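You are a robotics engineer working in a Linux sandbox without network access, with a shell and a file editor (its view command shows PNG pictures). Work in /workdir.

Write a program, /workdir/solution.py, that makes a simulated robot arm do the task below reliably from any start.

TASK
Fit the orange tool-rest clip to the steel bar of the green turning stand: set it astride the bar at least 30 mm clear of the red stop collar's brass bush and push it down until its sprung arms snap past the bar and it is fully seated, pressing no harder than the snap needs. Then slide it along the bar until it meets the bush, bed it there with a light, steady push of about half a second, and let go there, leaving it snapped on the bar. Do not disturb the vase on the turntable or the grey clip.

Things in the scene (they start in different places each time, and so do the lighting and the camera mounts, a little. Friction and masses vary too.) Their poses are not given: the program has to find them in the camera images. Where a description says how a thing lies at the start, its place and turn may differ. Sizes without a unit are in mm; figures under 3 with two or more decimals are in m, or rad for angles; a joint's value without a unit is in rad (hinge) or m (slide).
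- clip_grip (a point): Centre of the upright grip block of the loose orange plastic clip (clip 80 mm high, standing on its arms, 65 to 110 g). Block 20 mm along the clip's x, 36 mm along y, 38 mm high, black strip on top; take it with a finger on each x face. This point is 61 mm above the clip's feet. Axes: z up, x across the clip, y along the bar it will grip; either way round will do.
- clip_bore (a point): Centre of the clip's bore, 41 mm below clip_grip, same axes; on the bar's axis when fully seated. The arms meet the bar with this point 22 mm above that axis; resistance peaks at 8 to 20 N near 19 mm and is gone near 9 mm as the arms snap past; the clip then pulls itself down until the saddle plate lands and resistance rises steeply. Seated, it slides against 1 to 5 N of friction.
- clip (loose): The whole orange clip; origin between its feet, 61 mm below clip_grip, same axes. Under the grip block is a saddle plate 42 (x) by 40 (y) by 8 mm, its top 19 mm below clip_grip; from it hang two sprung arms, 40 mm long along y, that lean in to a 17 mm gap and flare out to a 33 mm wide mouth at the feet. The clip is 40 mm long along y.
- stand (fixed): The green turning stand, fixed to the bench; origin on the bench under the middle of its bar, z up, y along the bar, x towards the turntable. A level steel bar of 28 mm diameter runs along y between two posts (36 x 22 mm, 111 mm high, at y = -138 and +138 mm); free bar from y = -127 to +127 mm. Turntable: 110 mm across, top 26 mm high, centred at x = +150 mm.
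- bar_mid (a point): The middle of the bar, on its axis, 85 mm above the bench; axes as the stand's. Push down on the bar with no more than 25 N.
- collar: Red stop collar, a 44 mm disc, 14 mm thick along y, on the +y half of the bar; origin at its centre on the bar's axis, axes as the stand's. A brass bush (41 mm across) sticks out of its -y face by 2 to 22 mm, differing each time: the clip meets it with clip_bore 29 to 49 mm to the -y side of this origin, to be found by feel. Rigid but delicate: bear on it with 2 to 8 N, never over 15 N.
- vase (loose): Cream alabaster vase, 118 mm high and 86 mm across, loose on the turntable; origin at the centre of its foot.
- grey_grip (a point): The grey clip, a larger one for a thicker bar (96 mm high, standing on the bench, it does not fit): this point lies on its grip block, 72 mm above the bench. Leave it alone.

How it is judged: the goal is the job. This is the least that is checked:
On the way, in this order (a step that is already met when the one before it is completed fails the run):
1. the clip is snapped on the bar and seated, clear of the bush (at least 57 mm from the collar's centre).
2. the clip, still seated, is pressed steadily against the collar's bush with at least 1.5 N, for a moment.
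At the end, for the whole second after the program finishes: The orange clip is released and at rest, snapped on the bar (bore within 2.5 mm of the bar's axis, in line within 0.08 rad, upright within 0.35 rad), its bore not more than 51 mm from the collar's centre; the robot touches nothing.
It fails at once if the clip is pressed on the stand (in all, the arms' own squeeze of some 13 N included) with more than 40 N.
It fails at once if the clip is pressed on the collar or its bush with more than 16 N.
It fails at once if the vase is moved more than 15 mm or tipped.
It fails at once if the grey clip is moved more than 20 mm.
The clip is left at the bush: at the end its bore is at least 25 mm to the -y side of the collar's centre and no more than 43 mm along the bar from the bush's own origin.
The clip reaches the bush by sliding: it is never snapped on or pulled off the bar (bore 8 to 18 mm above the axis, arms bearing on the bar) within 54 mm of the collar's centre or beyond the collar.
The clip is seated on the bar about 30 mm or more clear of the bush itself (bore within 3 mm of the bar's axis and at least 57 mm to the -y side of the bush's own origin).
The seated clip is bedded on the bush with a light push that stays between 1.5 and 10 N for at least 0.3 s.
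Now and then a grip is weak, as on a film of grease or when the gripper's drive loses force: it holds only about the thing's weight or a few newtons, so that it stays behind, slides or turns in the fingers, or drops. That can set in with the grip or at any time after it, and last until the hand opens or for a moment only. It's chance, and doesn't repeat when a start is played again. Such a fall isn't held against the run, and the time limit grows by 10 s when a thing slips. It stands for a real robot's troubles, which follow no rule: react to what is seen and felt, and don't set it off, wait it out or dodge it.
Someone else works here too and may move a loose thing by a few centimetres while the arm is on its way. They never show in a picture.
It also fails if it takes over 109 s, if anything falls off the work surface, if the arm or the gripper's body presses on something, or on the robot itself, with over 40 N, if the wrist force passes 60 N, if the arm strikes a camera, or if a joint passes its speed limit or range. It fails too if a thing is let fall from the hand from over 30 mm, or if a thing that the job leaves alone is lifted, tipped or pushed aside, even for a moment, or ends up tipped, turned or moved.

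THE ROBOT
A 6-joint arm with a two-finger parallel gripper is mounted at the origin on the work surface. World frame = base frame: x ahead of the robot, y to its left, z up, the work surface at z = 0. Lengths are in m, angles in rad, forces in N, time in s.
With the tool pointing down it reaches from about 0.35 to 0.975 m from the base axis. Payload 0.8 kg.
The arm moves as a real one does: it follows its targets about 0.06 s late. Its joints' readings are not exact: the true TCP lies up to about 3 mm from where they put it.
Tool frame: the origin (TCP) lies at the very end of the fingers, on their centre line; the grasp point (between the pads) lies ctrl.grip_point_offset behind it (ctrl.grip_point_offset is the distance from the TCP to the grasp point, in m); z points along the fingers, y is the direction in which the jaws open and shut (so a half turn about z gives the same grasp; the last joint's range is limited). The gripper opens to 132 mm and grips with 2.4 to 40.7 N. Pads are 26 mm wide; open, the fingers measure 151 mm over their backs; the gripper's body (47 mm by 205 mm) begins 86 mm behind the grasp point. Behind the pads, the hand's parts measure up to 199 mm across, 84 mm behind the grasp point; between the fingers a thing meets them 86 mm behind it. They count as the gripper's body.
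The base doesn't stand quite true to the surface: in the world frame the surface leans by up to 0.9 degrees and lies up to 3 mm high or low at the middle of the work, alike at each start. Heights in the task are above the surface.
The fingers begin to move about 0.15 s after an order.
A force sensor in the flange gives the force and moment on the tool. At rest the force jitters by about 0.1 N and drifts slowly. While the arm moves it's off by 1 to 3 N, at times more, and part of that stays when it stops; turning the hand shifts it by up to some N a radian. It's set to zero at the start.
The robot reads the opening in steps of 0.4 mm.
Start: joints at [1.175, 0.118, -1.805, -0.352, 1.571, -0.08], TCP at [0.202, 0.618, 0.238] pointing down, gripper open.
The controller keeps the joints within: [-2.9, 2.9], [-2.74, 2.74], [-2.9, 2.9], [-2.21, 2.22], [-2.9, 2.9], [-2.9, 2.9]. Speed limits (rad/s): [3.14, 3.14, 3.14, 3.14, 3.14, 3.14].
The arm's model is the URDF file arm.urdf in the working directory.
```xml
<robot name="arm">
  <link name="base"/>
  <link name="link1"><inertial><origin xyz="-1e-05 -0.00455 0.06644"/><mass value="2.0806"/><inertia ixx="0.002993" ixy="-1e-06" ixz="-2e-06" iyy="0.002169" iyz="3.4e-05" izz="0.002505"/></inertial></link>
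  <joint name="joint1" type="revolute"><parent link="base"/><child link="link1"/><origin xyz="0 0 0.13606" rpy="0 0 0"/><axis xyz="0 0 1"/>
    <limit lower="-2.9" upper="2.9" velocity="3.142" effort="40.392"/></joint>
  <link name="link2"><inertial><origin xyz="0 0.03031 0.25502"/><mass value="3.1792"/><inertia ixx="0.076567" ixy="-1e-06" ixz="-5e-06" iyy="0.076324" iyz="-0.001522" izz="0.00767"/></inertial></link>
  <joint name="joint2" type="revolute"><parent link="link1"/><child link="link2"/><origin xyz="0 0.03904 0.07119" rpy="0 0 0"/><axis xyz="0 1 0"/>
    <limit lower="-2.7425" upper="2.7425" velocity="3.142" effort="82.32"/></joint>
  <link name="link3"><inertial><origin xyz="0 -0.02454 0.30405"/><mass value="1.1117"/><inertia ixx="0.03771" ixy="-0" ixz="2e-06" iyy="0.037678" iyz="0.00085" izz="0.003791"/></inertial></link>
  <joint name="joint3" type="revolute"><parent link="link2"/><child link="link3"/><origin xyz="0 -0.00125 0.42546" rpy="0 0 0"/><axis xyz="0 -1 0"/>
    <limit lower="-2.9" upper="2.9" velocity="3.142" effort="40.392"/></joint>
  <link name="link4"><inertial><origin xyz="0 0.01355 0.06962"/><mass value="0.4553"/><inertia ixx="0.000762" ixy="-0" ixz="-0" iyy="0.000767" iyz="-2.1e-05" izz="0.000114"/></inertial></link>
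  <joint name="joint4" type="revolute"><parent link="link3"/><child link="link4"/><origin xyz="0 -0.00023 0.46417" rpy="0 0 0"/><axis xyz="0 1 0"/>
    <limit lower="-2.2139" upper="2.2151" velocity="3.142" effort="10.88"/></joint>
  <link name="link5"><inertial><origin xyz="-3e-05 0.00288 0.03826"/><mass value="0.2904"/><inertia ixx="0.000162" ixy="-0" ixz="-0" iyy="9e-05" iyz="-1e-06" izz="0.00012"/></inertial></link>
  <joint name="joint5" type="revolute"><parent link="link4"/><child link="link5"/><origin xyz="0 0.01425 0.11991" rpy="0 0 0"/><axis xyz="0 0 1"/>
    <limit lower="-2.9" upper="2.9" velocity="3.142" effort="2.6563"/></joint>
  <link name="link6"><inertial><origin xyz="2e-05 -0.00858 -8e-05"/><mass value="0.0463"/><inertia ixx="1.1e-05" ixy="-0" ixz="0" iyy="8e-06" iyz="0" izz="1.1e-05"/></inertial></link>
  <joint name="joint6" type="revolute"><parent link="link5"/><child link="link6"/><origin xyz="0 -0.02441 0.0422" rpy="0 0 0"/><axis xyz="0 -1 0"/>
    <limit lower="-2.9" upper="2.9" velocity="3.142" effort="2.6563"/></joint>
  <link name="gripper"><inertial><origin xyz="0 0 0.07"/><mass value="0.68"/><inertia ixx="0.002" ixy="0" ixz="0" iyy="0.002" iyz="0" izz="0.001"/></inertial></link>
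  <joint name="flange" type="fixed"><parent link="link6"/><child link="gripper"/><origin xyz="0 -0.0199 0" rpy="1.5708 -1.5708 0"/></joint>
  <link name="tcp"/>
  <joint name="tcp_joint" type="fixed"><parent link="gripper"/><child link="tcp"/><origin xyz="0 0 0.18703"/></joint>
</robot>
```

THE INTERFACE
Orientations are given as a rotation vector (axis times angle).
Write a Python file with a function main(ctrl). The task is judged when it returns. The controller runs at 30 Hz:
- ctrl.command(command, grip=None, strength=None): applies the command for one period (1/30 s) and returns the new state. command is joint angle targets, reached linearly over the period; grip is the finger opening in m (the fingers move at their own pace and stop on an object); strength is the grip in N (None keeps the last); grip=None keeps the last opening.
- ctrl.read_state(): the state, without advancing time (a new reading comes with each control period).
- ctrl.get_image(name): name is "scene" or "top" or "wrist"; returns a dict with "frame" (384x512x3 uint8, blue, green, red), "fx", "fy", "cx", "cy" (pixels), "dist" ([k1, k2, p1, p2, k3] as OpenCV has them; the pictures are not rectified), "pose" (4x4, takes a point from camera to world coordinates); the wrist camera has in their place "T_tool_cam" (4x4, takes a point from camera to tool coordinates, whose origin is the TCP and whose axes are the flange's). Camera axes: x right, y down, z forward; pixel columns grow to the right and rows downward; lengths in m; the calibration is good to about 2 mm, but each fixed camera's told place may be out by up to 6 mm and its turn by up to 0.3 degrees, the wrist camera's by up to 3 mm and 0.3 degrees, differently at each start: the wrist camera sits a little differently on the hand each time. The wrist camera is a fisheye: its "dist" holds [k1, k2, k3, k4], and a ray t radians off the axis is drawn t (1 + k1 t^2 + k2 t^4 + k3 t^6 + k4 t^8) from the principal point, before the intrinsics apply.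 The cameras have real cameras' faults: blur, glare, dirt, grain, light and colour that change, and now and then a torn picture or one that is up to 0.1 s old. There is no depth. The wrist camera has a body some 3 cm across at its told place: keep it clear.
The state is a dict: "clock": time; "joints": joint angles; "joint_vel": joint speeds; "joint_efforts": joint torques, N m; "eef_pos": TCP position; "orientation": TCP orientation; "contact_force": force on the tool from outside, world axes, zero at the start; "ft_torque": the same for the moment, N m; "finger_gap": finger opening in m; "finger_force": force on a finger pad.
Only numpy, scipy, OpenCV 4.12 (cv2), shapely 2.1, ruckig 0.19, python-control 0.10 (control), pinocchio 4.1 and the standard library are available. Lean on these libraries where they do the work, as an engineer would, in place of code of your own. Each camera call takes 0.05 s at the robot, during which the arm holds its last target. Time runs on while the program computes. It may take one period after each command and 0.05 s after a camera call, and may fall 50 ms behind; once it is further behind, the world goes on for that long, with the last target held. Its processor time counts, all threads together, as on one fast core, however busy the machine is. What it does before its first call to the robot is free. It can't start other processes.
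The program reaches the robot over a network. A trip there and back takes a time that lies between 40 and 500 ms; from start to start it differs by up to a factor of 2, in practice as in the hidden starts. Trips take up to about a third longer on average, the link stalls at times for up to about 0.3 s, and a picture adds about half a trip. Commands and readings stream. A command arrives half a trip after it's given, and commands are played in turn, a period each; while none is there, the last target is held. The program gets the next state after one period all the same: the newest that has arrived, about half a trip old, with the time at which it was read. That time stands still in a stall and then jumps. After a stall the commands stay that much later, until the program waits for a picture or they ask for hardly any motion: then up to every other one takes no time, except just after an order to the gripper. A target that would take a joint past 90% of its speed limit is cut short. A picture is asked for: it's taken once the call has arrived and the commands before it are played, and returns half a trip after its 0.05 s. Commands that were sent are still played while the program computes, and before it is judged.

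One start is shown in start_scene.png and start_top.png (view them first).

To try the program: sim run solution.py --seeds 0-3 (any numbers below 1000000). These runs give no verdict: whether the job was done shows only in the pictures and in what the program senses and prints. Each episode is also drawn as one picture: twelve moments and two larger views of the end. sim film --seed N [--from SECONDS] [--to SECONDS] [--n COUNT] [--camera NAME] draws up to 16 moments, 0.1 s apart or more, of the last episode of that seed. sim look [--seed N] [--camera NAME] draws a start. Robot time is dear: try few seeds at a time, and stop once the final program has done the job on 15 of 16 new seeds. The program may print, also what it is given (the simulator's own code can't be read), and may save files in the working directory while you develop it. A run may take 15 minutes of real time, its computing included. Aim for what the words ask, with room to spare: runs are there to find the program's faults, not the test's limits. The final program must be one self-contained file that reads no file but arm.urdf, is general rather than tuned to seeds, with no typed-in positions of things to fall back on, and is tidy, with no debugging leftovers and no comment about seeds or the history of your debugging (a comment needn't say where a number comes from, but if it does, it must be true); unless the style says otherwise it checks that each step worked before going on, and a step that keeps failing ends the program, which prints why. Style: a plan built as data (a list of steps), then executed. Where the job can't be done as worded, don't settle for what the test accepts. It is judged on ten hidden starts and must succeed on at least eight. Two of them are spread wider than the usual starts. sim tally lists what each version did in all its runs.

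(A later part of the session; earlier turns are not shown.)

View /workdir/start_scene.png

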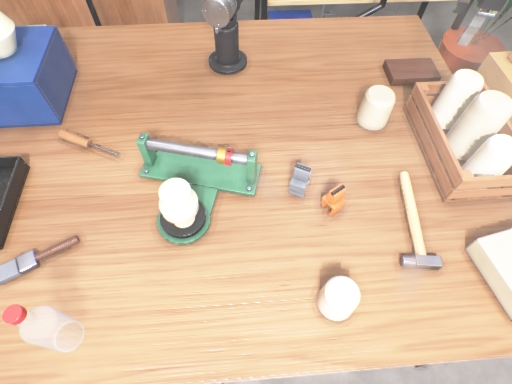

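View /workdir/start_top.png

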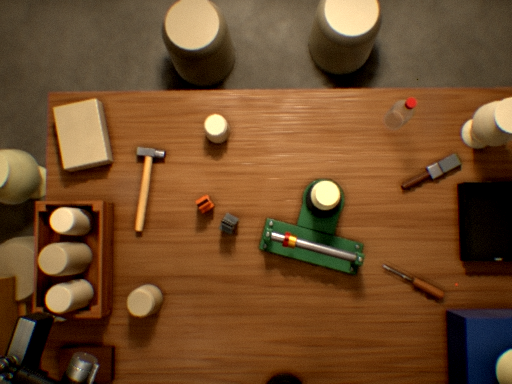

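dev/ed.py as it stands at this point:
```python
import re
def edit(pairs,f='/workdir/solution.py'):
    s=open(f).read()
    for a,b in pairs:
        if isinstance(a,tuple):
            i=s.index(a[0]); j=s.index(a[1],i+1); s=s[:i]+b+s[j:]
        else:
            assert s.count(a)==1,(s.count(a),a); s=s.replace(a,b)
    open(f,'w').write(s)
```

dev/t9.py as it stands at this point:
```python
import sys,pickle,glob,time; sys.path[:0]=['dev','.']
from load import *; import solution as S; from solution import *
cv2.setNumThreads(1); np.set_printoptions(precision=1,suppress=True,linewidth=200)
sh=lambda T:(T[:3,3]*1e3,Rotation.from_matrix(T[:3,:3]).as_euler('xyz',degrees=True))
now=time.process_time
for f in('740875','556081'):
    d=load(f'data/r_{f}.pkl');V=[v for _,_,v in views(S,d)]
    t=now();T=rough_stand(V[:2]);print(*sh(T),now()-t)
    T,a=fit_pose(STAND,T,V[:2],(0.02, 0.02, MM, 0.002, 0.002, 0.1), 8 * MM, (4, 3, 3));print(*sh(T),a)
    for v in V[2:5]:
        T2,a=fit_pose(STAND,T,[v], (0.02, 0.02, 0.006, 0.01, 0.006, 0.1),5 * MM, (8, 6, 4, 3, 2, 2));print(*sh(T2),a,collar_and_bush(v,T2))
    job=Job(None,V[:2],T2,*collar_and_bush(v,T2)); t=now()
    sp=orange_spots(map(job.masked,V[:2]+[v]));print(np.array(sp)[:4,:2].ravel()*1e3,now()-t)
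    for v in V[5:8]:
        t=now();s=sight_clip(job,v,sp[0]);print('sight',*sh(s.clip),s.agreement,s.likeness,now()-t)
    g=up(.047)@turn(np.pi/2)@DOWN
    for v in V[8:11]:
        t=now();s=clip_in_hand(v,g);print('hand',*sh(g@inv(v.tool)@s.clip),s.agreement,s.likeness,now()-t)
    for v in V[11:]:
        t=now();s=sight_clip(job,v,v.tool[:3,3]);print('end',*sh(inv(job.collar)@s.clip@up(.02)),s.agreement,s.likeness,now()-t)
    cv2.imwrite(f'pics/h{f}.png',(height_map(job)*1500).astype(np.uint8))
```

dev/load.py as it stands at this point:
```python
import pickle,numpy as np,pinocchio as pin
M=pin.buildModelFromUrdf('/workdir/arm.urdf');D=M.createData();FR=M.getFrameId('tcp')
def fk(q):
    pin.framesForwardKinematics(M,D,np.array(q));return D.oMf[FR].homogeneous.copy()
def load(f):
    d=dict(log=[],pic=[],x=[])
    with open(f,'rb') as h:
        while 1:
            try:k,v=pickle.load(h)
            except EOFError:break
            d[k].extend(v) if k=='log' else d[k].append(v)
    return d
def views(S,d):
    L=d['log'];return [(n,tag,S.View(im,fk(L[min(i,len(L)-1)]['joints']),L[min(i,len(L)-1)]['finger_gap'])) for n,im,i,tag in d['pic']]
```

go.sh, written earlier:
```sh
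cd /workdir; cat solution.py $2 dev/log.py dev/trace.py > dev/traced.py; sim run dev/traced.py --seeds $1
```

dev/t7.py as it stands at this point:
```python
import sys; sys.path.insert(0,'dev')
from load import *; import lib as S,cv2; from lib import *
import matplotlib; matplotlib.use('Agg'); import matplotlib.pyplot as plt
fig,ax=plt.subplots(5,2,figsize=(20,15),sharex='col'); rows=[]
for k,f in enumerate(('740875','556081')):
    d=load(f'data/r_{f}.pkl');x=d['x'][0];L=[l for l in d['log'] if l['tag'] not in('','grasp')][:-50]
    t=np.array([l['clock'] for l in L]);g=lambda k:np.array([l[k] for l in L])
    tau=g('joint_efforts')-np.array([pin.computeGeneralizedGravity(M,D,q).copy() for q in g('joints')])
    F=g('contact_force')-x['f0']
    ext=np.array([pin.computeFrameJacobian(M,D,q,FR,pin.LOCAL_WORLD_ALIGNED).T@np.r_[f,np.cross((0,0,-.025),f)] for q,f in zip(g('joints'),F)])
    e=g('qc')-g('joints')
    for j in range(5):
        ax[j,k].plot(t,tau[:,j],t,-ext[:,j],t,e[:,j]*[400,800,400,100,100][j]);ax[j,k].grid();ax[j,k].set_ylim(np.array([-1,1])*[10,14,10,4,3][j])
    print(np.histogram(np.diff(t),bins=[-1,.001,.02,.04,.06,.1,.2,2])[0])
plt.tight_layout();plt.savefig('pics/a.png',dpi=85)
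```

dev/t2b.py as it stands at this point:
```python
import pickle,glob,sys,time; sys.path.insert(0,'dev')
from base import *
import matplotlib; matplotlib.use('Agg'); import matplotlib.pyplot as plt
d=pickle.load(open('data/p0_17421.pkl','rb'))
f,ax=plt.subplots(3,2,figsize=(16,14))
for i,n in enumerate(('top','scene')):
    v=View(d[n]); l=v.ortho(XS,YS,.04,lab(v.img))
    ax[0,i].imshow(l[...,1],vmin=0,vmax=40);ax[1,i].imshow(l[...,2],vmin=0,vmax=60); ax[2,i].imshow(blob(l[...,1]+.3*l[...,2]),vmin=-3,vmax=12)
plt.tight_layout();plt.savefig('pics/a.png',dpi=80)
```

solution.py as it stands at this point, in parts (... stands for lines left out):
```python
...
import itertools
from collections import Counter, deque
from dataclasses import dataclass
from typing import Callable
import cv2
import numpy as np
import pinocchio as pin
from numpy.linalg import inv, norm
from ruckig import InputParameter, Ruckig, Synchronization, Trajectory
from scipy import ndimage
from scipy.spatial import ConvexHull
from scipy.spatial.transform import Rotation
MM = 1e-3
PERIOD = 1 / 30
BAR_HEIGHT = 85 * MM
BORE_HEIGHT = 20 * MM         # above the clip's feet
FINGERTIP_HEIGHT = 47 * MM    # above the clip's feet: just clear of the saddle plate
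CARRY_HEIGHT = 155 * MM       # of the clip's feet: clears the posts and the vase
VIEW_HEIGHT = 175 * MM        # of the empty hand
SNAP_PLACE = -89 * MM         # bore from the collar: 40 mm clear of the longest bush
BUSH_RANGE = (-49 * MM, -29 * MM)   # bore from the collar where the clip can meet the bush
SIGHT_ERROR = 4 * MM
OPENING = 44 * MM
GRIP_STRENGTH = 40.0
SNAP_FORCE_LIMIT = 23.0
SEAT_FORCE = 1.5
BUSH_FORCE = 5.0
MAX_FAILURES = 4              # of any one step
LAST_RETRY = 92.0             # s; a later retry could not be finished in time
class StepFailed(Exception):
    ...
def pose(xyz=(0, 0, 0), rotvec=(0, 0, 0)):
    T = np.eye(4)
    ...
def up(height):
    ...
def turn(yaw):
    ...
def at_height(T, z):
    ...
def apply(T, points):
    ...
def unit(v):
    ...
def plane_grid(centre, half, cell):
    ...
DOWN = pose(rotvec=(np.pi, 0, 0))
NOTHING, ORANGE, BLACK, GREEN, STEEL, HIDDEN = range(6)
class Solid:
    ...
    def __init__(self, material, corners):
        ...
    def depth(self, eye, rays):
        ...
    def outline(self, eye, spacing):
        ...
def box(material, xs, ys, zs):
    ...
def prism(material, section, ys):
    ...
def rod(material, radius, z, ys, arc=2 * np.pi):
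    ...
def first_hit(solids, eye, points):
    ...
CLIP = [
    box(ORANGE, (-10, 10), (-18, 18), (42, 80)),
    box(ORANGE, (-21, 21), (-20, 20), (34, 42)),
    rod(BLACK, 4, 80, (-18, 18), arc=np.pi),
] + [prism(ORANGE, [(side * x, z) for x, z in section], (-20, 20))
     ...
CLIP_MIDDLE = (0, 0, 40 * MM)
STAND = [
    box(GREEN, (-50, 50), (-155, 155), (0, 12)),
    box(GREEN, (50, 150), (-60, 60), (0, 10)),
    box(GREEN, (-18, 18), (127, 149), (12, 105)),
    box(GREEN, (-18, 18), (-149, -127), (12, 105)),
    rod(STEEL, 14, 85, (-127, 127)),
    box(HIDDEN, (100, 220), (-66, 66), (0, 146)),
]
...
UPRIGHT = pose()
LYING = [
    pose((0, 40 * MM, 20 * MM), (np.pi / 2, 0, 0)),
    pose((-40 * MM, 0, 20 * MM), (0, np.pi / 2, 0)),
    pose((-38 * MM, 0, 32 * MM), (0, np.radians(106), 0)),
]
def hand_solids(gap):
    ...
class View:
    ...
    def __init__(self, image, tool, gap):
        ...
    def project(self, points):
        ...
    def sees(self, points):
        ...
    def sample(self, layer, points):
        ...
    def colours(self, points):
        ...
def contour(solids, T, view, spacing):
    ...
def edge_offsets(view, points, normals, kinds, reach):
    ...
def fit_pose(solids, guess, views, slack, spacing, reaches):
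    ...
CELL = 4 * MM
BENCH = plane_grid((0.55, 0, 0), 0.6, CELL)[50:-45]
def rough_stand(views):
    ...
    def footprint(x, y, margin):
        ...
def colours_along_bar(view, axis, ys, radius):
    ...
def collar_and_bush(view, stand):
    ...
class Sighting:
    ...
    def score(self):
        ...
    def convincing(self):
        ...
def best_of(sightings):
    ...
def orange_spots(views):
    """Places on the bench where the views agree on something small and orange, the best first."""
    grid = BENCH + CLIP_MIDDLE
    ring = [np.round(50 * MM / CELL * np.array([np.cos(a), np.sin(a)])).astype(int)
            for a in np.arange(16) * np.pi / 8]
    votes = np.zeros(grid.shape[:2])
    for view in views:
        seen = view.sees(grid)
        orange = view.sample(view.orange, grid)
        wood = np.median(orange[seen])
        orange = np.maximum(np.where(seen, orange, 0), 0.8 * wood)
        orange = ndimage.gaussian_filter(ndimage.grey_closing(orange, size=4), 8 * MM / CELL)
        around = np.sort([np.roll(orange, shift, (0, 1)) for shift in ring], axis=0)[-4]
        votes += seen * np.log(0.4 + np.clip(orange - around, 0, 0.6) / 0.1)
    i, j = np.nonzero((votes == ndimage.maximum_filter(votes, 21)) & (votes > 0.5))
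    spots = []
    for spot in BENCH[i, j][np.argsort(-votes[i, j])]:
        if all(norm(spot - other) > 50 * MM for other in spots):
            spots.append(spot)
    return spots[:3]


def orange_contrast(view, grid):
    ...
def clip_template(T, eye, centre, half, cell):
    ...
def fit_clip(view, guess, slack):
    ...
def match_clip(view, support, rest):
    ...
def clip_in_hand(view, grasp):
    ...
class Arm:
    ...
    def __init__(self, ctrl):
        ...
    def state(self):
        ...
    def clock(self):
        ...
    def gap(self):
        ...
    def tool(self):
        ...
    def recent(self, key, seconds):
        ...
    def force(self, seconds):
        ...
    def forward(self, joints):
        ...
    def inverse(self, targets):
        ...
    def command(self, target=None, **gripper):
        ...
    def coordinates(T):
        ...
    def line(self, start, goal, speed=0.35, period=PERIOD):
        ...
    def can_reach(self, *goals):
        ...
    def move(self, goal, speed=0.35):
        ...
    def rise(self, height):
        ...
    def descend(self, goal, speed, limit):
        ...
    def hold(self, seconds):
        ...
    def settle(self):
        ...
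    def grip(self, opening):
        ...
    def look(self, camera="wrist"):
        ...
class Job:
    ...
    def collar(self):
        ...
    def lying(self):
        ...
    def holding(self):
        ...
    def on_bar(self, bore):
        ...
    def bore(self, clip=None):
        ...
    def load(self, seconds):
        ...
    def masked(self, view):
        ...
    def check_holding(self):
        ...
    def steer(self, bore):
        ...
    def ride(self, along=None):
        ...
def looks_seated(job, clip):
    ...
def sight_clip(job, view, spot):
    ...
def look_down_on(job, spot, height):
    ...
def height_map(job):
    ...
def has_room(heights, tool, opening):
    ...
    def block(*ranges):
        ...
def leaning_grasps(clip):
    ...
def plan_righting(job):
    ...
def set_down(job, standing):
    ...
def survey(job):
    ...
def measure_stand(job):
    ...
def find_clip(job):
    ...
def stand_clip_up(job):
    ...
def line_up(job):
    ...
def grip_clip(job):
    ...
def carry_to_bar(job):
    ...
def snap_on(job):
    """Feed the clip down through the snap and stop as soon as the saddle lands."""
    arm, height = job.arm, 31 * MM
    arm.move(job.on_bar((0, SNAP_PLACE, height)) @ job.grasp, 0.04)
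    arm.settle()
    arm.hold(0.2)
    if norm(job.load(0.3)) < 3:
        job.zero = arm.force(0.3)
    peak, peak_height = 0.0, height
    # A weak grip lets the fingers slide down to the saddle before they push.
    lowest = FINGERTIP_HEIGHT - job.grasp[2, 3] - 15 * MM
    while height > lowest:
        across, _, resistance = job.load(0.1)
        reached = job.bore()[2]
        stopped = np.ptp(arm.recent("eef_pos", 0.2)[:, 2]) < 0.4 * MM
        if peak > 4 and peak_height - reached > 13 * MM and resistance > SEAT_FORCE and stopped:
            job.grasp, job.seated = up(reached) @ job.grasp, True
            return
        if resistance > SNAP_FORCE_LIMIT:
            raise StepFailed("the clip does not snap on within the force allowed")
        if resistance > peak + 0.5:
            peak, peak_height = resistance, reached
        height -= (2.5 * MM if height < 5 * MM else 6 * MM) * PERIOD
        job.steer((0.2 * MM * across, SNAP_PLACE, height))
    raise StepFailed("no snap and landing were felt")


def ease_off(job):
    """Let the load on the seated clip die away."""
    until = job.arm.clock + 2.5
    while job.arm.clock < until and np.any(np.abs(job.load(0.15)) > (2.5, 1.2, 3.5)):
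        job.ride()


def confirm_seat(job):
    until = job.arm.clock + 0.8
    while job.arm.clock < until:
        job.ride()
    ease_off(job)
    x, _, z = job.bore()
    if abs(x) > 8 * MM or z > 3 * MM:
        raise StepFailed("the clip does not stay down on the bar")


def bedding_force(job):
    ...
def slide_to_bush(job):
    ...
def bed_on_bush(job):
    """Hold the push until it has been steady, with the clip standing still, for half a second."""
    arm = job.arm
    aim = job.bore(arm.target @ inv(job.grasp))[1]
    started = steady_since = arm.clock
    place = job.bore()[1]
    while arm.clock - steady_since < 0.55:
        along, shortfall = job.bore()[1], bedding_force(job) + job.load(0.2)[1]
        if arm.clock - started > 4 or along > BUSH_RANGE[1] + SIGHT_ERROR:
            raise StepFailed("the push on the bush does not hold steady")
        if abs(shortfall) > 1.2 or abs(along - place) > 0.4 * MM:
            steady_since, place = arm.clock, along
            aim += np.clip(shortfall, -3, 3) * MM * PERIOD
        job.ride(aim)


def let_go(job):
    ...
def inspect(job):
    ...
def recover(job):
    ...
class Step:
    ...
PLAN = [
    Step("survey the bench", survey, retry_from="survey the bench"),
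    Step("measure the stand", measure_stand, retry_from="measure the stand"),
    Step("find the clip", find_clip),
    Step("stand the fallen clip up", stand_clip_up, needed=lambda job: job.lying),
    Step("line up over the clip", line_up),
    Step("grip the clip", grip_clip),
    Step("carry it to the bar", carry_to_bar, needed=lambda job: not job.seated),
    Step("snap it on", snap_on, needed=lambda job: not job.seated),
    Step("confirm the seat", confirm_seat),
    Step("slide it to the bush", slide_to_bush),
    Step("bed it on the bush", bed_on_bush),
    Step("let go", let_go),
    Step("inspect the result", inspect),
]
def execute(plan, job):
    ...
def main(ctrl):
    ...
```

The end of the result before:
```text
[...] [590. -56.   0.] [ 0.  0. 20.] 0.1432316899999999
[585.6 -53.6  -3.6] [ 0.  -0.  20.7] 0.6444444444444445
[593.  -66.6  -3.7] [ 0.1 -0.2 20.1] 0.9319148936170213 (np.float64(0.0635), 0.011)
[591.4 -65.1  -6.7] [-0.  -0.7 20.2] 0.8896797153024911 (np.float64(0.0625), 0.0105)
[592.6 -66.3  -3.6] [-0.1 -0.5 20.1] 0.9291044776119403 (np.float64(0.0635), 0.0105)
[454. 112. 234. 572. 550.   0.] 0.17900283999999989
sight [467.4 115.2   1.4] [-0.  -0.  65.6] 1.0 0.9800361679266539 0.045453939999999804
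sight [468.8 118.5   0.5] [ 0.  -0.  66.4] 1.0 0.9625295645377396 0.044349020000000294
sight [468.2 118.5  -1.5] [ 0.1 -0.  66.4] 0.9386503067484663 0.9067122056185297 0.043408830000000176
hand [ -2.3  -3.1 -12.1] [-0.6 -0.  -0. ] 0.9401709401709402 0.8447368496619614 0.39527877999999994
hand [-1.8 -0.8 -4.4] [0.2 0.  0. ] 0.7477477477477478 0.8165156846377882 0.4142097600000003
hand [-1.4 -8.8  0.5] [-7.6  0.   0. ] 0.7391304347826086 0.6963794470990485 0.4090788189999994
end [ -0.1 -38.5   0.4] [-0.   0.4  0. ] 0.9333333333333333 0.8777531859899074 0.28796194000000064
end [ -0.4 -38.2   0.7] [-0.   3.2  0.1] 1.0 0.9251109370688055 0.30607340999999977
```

```bash
cd /workdir; cat > dev/e2.py <<'E'
from ed import edit
edit([
('''    ring = [np.round(50 * MM / CELL * np.array([np.cos(a), np.sin(a)])).astype(int)
            for a in np.arange(16) * np.pi / 8]
''','''    ring = [np.round(42 * MM / CELL * np.array([np.cos(a), np.sin(a)])).astype(int)
            for a in np.arange(12) * np.pi / 12]
'''),
('''        around = np.sort([np.roll(orange, shift, (0, 1)) for shift in ring], axis=0)[-4]
''','''        around = np.max([np.roll(orange, shift, (0, 1)) + np.roll(orange, -shift, (0, 1))
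                         for shift in ring], axis=0) / 2
'''),
])
E
python3 dev/e2.py; OMP_NUM_THREADS=1 python3 dev/t9.py | grep -v -e hand -e end | sed -n '6,9p;15,16p'; bash dev/go.sh 2-5
```

```text
[658. 168. 254. 600. 378. 580.] 0.30556084000000006
sight [645.6 164.4  -1. ] [ -0.1  -0.1 166.6] 0.9691358024691358 0.6928895068553026 0.05958090000000005
sight [644.8 164.1  -1.9] [ -0.   -0.  165.4] 0.9558011049723757 0.8520919211012712 0.061524729999999916
sight [644.8 164.   -1.3] [  0.1   0.  167.2] 0.8947368421052632 0.8953341498980859 0.059860470000000054
[ 466.  112.  554.    0.  890. -444.] 0.26205867000000005
sight [467.4 115.2   1.5] [-0.  -0.  65.6] 1.0 0.9800997756068115 0.06444684000000045
seed 2: ran (51.21 s, 1.45 s of it while the program computed)
  peaks (forces smoothed over 0.04 s; joint_speed as a share of its limit): {'wrist_N': 8.97, 'joint_speed': 0.42}; upsets: ['clip was moved 19 mm at 8.5 s']
  printed:
    LOG /workdir/data/r_668478.pkl
      1.0 s  done: survey the bench
       stand [ 572.  -134.9   -5.4] [  0.1  -0.5 -19.3] 0.0775 0.0175 [602. 332. 254. 596. 586. 584.]
      6.0 s  done: measure the stand
       sight [614.5 319.6  -0.1] [ 0.  -0.  63.3] 0.99 0.97 bore [-110.2  365.5  -59.6]
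     10.3 s  done: find the clip
       sight [617.5 321.5  -0.7] [-0.1 -0.2 63.1] 0.95 0.97 bore [-108.   368.3  -60.2]
     13.7 s  done: line up over the clip
     17.9 s  done: grip the clip
       inhand [ 0.9 -0.2 -0.4] [-0.8 -0.  -0. ] 0.93 0.86
     23.9 s  done: carry it to the bar
     32.9 s  done: snap it on
       bore [  1.5 -89.2  -0.1] load [-1.8 -0.   7.5] fr 4.0
     36.2 s  done: confirm the seat
     44.8 s  done: slide it to the bush
       bore [ -0.5 -44.6   0.2] load [-2.7 -6.7  3.7] fr 2.6
     45.4 s  done: bed it on the bush
     48.3 s  done: let go
       sight [ 581.1 -104.5   60.9] [  0.1  -1.  -19.4] 0.99 0.91 bore [ -0.6 -45.3   1.5]
     49.4 s  done: inspect the result
    The clip is snapped on the bar and bedded on the bush.
seed 3: ran (53.27 s, 1.51 s of it while the program computed)
  peaks (forces smoothed over 0.04 s; joint_speed as a share of its limit): {'wrist_N': 8.87, 'joint_speed': 0.65}; upsets: ['clip was moved 25 mm at 3.6 s']
  printed:
    LOG /workdir/data/r_809342.pkl
      1.2 s  done: survey the bench
       stand [516.3 -94.6  -2.9] [ 0.1 -0.2  3.3] 0.055 0.011 [ 510.  156.  730. -600.  946. -408.]
      7.1 s  done: measure the stand
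       sight [502.6 173.8   4.1] [ -0.1  -0.  117.5] 1.00 0.98 bore [  2.  213.8 -58.7]
     10.7 s  done: find the clip
       sight [501.5 173.9   1.3] [  0.   -0.  117.6] 1.00 0.98 bore [  0.9 213.9 -61.4]
     14.2 s  done: line up over the clip
     18.5 s  done: grip the clip
       inhand [ 0.6 -0.6  0.2] [ 0.4 -0.   0. ] 0.88 0.86
     24.6 s  done: carry it to the bar
     33.1 s  done: snap it on
       bore [  0.1 -90.8  -0. ] load [-0.3  0.6  4.5] fr 4.0
     34.6 s  done: confirm the seat
     44.7 s  done: slide it to the bush
       bore [ -1.2 -38.4   0.2] load [ 1.7 -6.6 -0.4] fr 2.9
     45.3 s  done: bed it on the bush
     49.8 s  done: let go
       sight [513.9 -78.1  63.2] [ 0.1 -0.6  3.3] 1.00 0.92 bore [ -1.3 -38.3   1. ]
     51.3 s  done: inspect the result
    The clip is snapped on the bar and bedded on the bush.
seed 4: ran (53.13 s, 1.49 s of it while the program computed)
  peaks (forces smoothed over 0.04 s; joint_speed as a share of its limit): {'wrist_N': 10.47, 'joint_speed': 0.63}
  printed:
    LOG /workdir/data/r_581521.pkl
      1.3 s  done: survey the bench
       stand [593.3 -45.9  -5.9] [  0.2  -0.2 -19.5] 0.078 0.01 [ 674.  220.  250.  592.  174. -452.]
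      6.3 s  done: measure the stand
       sight [683.2 215.2  -0.4] [ -0.   -0.  102.7] 0.99 0.97 bore [ -2.3 198.2 -60.7]
      9.8 s  done: find the clip
       sight [683.6 214.7  -0.9] [  0.   -0.1 103.1] 1.00 0.97 bore [ -1.8 197.9 -61.2]
     13.0 s  done: line up over the clip
     17.1 s  done: grip the clip
       inhand [ 0.5 -1.  -0.9] [-0.6  0.   0. ] 0.89 0.87
     22.9 s  done: carry it to the bar
     31.7 s  done: snap it on
       bore [  1.8 -89.9  -0. ] load [-1.2 -0.8  6.7] fr 4.0
     35.0 s  done: confirm the seat
     45.9 s  done: slide it to the bush
       bore [  1.5 -37.3  -0.2] load [-5.2 -7.4  5. ] fr 3.1
     46.4 s  done: bed it on the bush
     50.0 s  done: let go
       sight [605.4  -8.3  58.6] [  0.3  -0.6 -19.6] 0.99 0.91 bore [ -0.8 -38.5  -0.4]
     51.2 s  done: inspect the result
    The clip is snapped on the bar and bedded on the bush.
seed 5: ran (51.83 s, 1.58 s of it while the program computed)
  peaks (forces smoothed over 0.04 s; joint_speed as a share of its limit): {'wrist_N': 9.23, 'joint_speed': 0.6}
  printed:
    LOG /workdir/data/r_674174.pkl
      1.1 s  done: survey the bench
       stand [ 608.9 -143.1   -5.6] [  0.2  -0.3 -10.4] 0.0525 0.01 [ 546.  284.  170.  572.  866. -408.]
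      6.2 s  done: measure the stand
       sight [554.3 299.3   0.9] [-0.  -0.1 31.5] 1.00 0.98 bore [-133.6  372.8  -59.2]
     10.3 s  done: find the clip
       sight [552.  299.5  -1.4] [-0.1 -0.1 31. ] 0.98 0.97 bore [-136.   372.6  -61.5]
     13.3 s  done: line up over the clip
     17.4 s  done: grip the clip
       inhand [ 1.  -1.  -1.3] [-0.1  0.1 -0. ] 0.83 0.83
     23.5 s  done: carry it to the bar
     32.7 s  done: snap it on
       bore [  0.4 -90.2  -0.1] load [2.  0.2 3.8] fr 4.0
     34.8 s  done: confirm the seat
     45.2 s  done: slide it to the bush
       bore [ -0.3 -37.5   0.1] load [ 1.2 -6.3  0.5] fr 2.8
     45.7 s  done: bed it on the bush
     48.8 s  done: let go
       sight [ 611.7 -128.7   59.3] [  0.2  -1.1 -10.4] 0.99 0.91 bore [  0.7 -37.8  -0. ]
     50.0 s  done: inspect the result
    The clip is snapped on the bar and bedded on the bush.
seed 2 drawn, picture: /workdir/pics/film_11_2.png
seed 3 drawn, picture: /workdir/pics/film_11_3.png
seed 4 drawn, picture: /workdir/pics/film_11_4.png
seed 5 drawn, picture: /workdir/pics/film_11_5.png
4 run
```

```bash
cd /workdir; cat > dev/plot.py <<'E'
import sys; sys.path[:0]=['dev','.']
from load import *; from solution import *
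import matplotlib; matplotlib.use('Agg'); import matplotlib.pyplot as plt
fs=sys.argv[1:];fig,ax=plt.subplots(4,len(fs),figsize=(22,14),sharex='col',squeeze=False)
for k,f in enumerate(fs):
    d=load(f'data/r_{f}.pkl');x=[x for x in d['x'] if x['step']=='snap it on'][-1]
    i=[l['tag'] for l in d['log']].index('snap it on');L=d['log'][i:]
    t=np.array([l['clock'] for l in L]);g=lambda k:np.array([l[k] for l in L])
    Cc=inv(x['stand']@pose((0,x['collar_y'],.085)));H=inv(x['grasp'])@up(.02)
    P=np.array([(Cc@fk(l['joints'])@H)[:3,3] for l in L])*1e3;C=np.array([(Cc@fk(l['qc'])@H)[:3,3] for l in L])*1e3
    F=(g('contact_force')-x['zero'])@x['stand'][:3,:3]
    ax[0,k].plot(t,P+(0,60,0));ax[0,k].set_ylim(-35,40);ax[1,k].plot(t,C-P);ax[1,k].set_ylim(-8,10);ax[2,k].plot(t,F);ax[3,k].plot(t,g('finger_gap')*1e3,t,g('finger_force'))
    for a in ax[:,k]:
        a.grid()
        for i in range(1,len(L)):
            if L[i]['tag']!=L[i-1]['tag']:a.axvline(t[i],c='k',lw=.7)
plt.tight_layout();plt.savefig('pics/a.png',dpi=85)
E
python3 dev/plot.py 668478 809342 581521 674174
```

View /workdir/pics/a.png

View /workdir/pics/film_11_4.png

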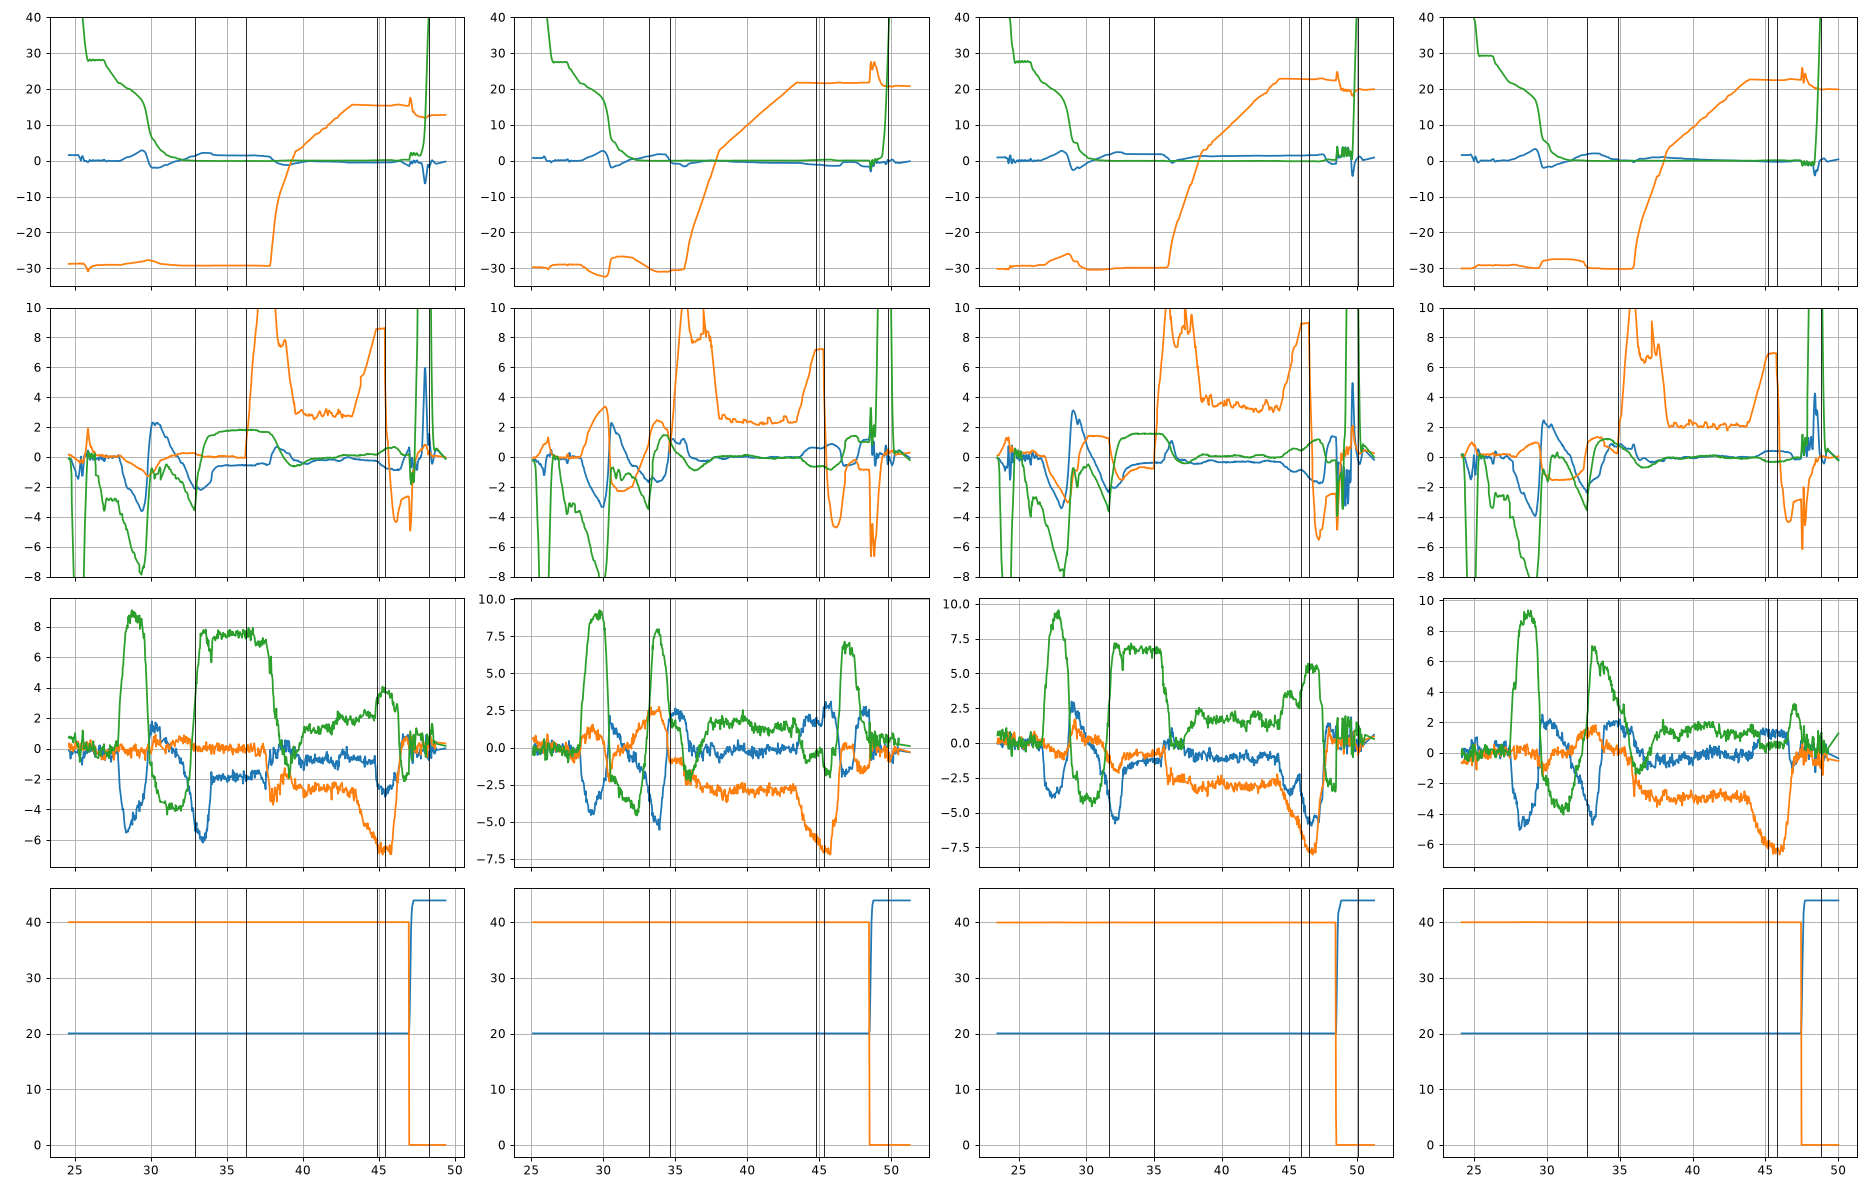

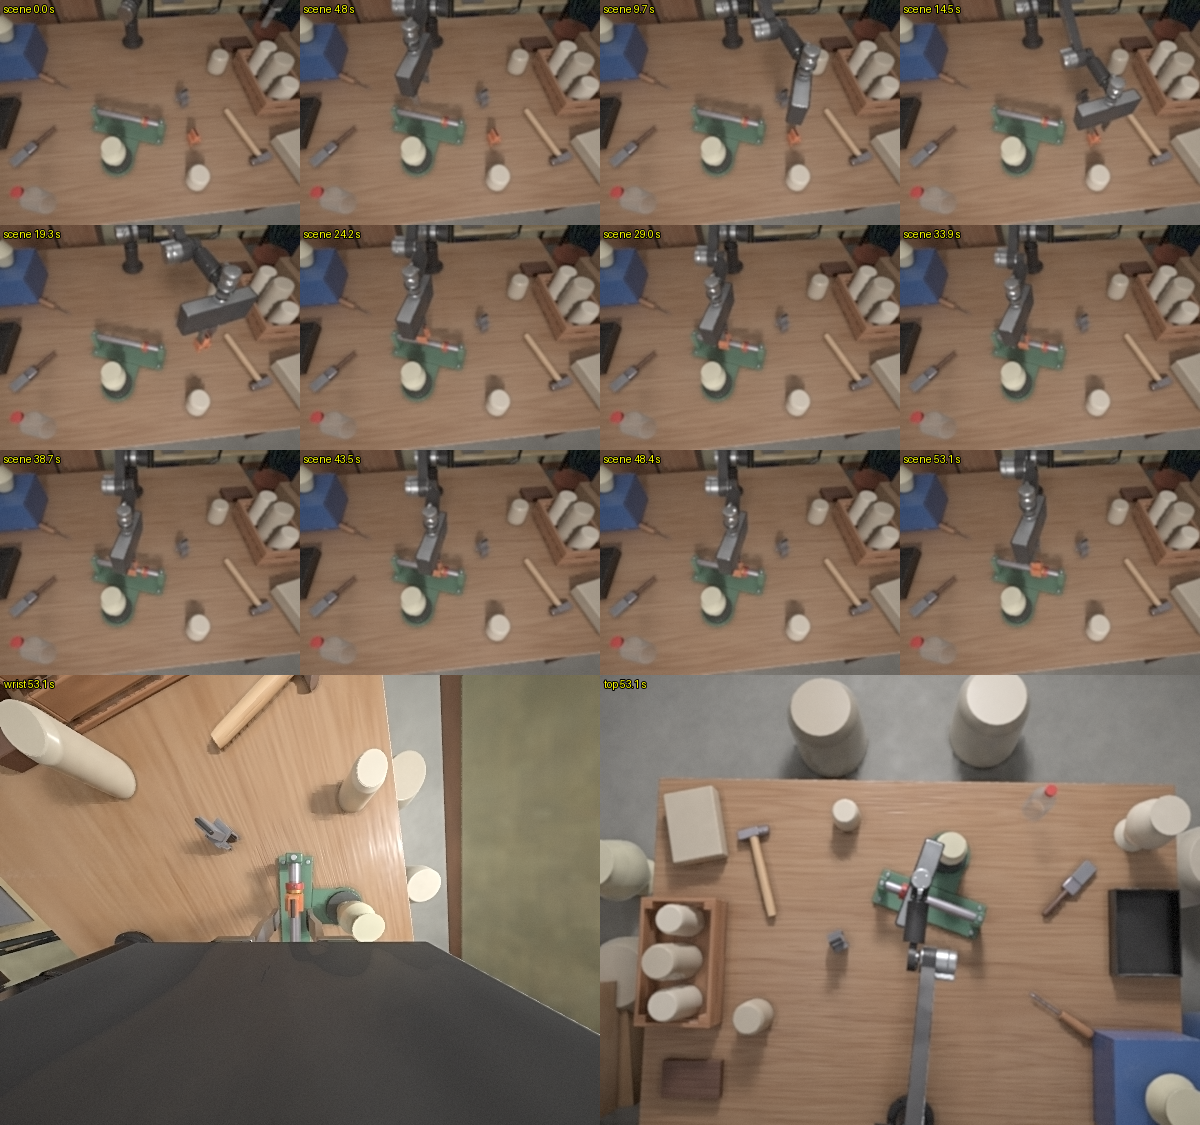

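```bash
cd /workdir; cat > dev/e3.py <<'E'
from ed import edit
edit([
('''        job.ride()
    ease_off(job)
    x, _, z''','''        job.ride()
    x, _, z'''),
("13 * MM and resistance > SEAT_FORCE and stopped","13 * MM and resistance > 0.5 and stopped"),
("(2.5 * MM if height < 5 * MM else 6 * MM)","(2 * MM if height < 4 * MM else 6 * MM)"),
('''    """Hold the push until it has been steady, with the clip standing still, for half a second."""''','''    """Hold the push steady with the clip standing still; the link's delay adds to the time."""'''),
("steady_since < 0.55","steady_since < 0.4"),
])
E
python3 dev/e3.py
cat > dev/inj_weak.py <<'E'

_m0=main
class _Weak:
    def __init__(s,c): s.c=c; s.st=0
    def __getattr__(s,k): return getattr(s.c,k)
    def command(s,q,**k):
        if s.st==0 and TAG[0]=='carry it to the bar': s.st=1; k=dict(k,strength=2.4)
        return s.c.command(q,**k)
def main(c): _m0(_Weak(c))
E
cat > dev/inj_drop.py <<'E'

_m0=main
class _Drop:
    def __init__(s,c): s.c=c; s.n=0
    def __getattr__(s,k): return getattr(s.c,k)
    def command(s,q,**k):
        if TAG[0]=='carry it to the bar':
            s.n+=1
            if s.n==55: k=dict(grip=.024)
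            if s.n==67: k=dict(grip=0)
        return s.c.command(q,**k)
def main(c): _m0(_Drop(c))
E
bash dev/go.sh 6 dev/inj_weak.py; bash dev/go.sh 7 dev/inj_drop.py
```

```text
seed 6: ran (71.23 s, 2.3 s of it while the program computed)
  peaks (forces smoothed over 0.04 s; joint_speed as a share of its limit): {'wrist_N': 9.78, 'joint_speed': 0.58}
  printed:
    LOG /workdir/data/r_942826.pkl
      0.9 s  done: survey the bench
       stand [ 628.6 -212.6   -2.1] [ 0.  -0.3 -6.2] 0.0945 0.0145 [ 574.  304.  918. -444.  726. -600.]
      6.4 s  done: measure the stand
       sight [570.8 311.3   0.8] [ 0.   0.  28.4] 0.94 0.91 bore [-113.8  420.1  -61.7]
     10.5 s  done: find the clip
       sight [571.1 310.7  -2.1] [ 0.   0.  26.7] 0.97 0.93 bore [-113.5  419.6  -64.6]
     13.2 s  done: line up over the clip
     17.3 s  done: grip the clip
       inhand [1.  0.5 2.5] [-0.6  0.  -0. ] 0.91 0.87
     23.5 s  done: carry it to the bar
     32.9 s  done: snap it on
       bore [  2.  -90.3   0.1] load [-2.4  1.   2.7] fr 4.0
     33.7 s  done: confirm the seat
     46.6 s  failed: slide it to the bush: the bush was not felt: the clip slides in the fingers
       sight [ 633.3 -160.5   63.9] [ 0.  -0.5 -6.1] 1.00 0.89 bore [ -0.5 -42.4   1.2]
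     53.4 s  done: find the clip
       sight [ 633.1 -160.3   64.1] [ 0.  -0.5 -6.1] 0.99 0.90 bore [ -0.7 -42.2   1.4]
     56.1 s  done: line up over the clip
     60.5 s  done: grip the clip
       bore [ -1.  -42.1   1.2] load [ 1.2 -0.1 -0.1] fr 4.8
     61.3 s  done: confirm the seat
     64.6 s  done: slide it to the bush
       bore [ -1.6 -42.2   1.6] load [ 2.  -7.4  0.6] fr 4.8
     65.0 s  done: bed it on the bush
     68.1 s  done: let go
       sight [ 633.1 -160.1   65. ] [ 0.1  0.4 -6.2] 0.99 0.89 bore [ -0.4 -42.    2.3]
     69.4 s  done: inspect the result
    The clip is snapped on the bar and bedded on the bush.
seed 6 drawn, picture: /workdir/pics/film_12_6.png
1 run
seed 7: ran (92.05 s, 2.32 s of it while the program computed)
  peaks (forces smoothed over 0.04 s; joint_speed as a share of its limit): {'wrist_N': 8.75, 'joint_speed': 0.7}
  printed:
    LOG /workdir/data/r_547706.pkl
      1.0 s  done: survey the bench
       stand [ 525.1 -182.2   -4.1] [ 0.1 -0.4 -6.3] 0.0505 0.019 [ 662.  188.  726. -600.  806. -408.]
      6.1 s  done: measure the stand
       sight [659.1 180.3  -0.3] [-0.  -0.  92.6] 0.95 0.97 bore [ 93.5 324.6 -62.3]
      9.7 s  done: find the clip
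       sight [658.8 181.5   0.2] [ 0.  -0.1 92.1] 1.00 0.98 bore [ 93.1 325.8 -61.9]
     13.3 s  done: line up over the clip
     17.2 s  done: grip the clip
     21.0 s  failed: carry it to the bar: the clip has slipped out of the fingers
       sight [706.4 109.6  31.8] [-180.    73.9  133.4] 0.95 0.97 bore [163.  247.1 -56.3]
     30.8 s  done: find the clip
     51.0 s  done: stand the fallen clip up
       sight [632.2 156.6  -2.5] [-0.  -0.1 55.6] 0.98 0.97 bore [ 69.3 298.  -64.4]
     57.1 s  done: line up over the clip
     61.2 s  done: grip the clip
       inhand [-0.2  0.3  0.5] [-0.9 -0.   0. ] 0.83 0.87
     67.0 s  done: carry it to the bar
     76.6 s  done: snap it on
       bore [  1.2 -90.3  -0.1] load [-2.4  1.4  5.1] fr 4.0
     77.4 s  done: confirm the seat
     84.9 s  done: slide it to the bush
       bore [ -1.6 -46.3   0.1] load [ 2.3 -6.4 -0.1] fr 2.6
     85.4 s  done: bed it on the bush
     89.0 s  done: let go
       sight [ 524.8 -178.6   62.8] [ 0.1  0.9 -6.3] 1.00 0.91 bore [  0.6 -47.1   2.1]
     90.2 s  done: inspect the result
    The clip is snapped on the bar and bedded on the bush.
seed 7 drawn, picture: /workdir/pics/film_13_7.png
1 run
```

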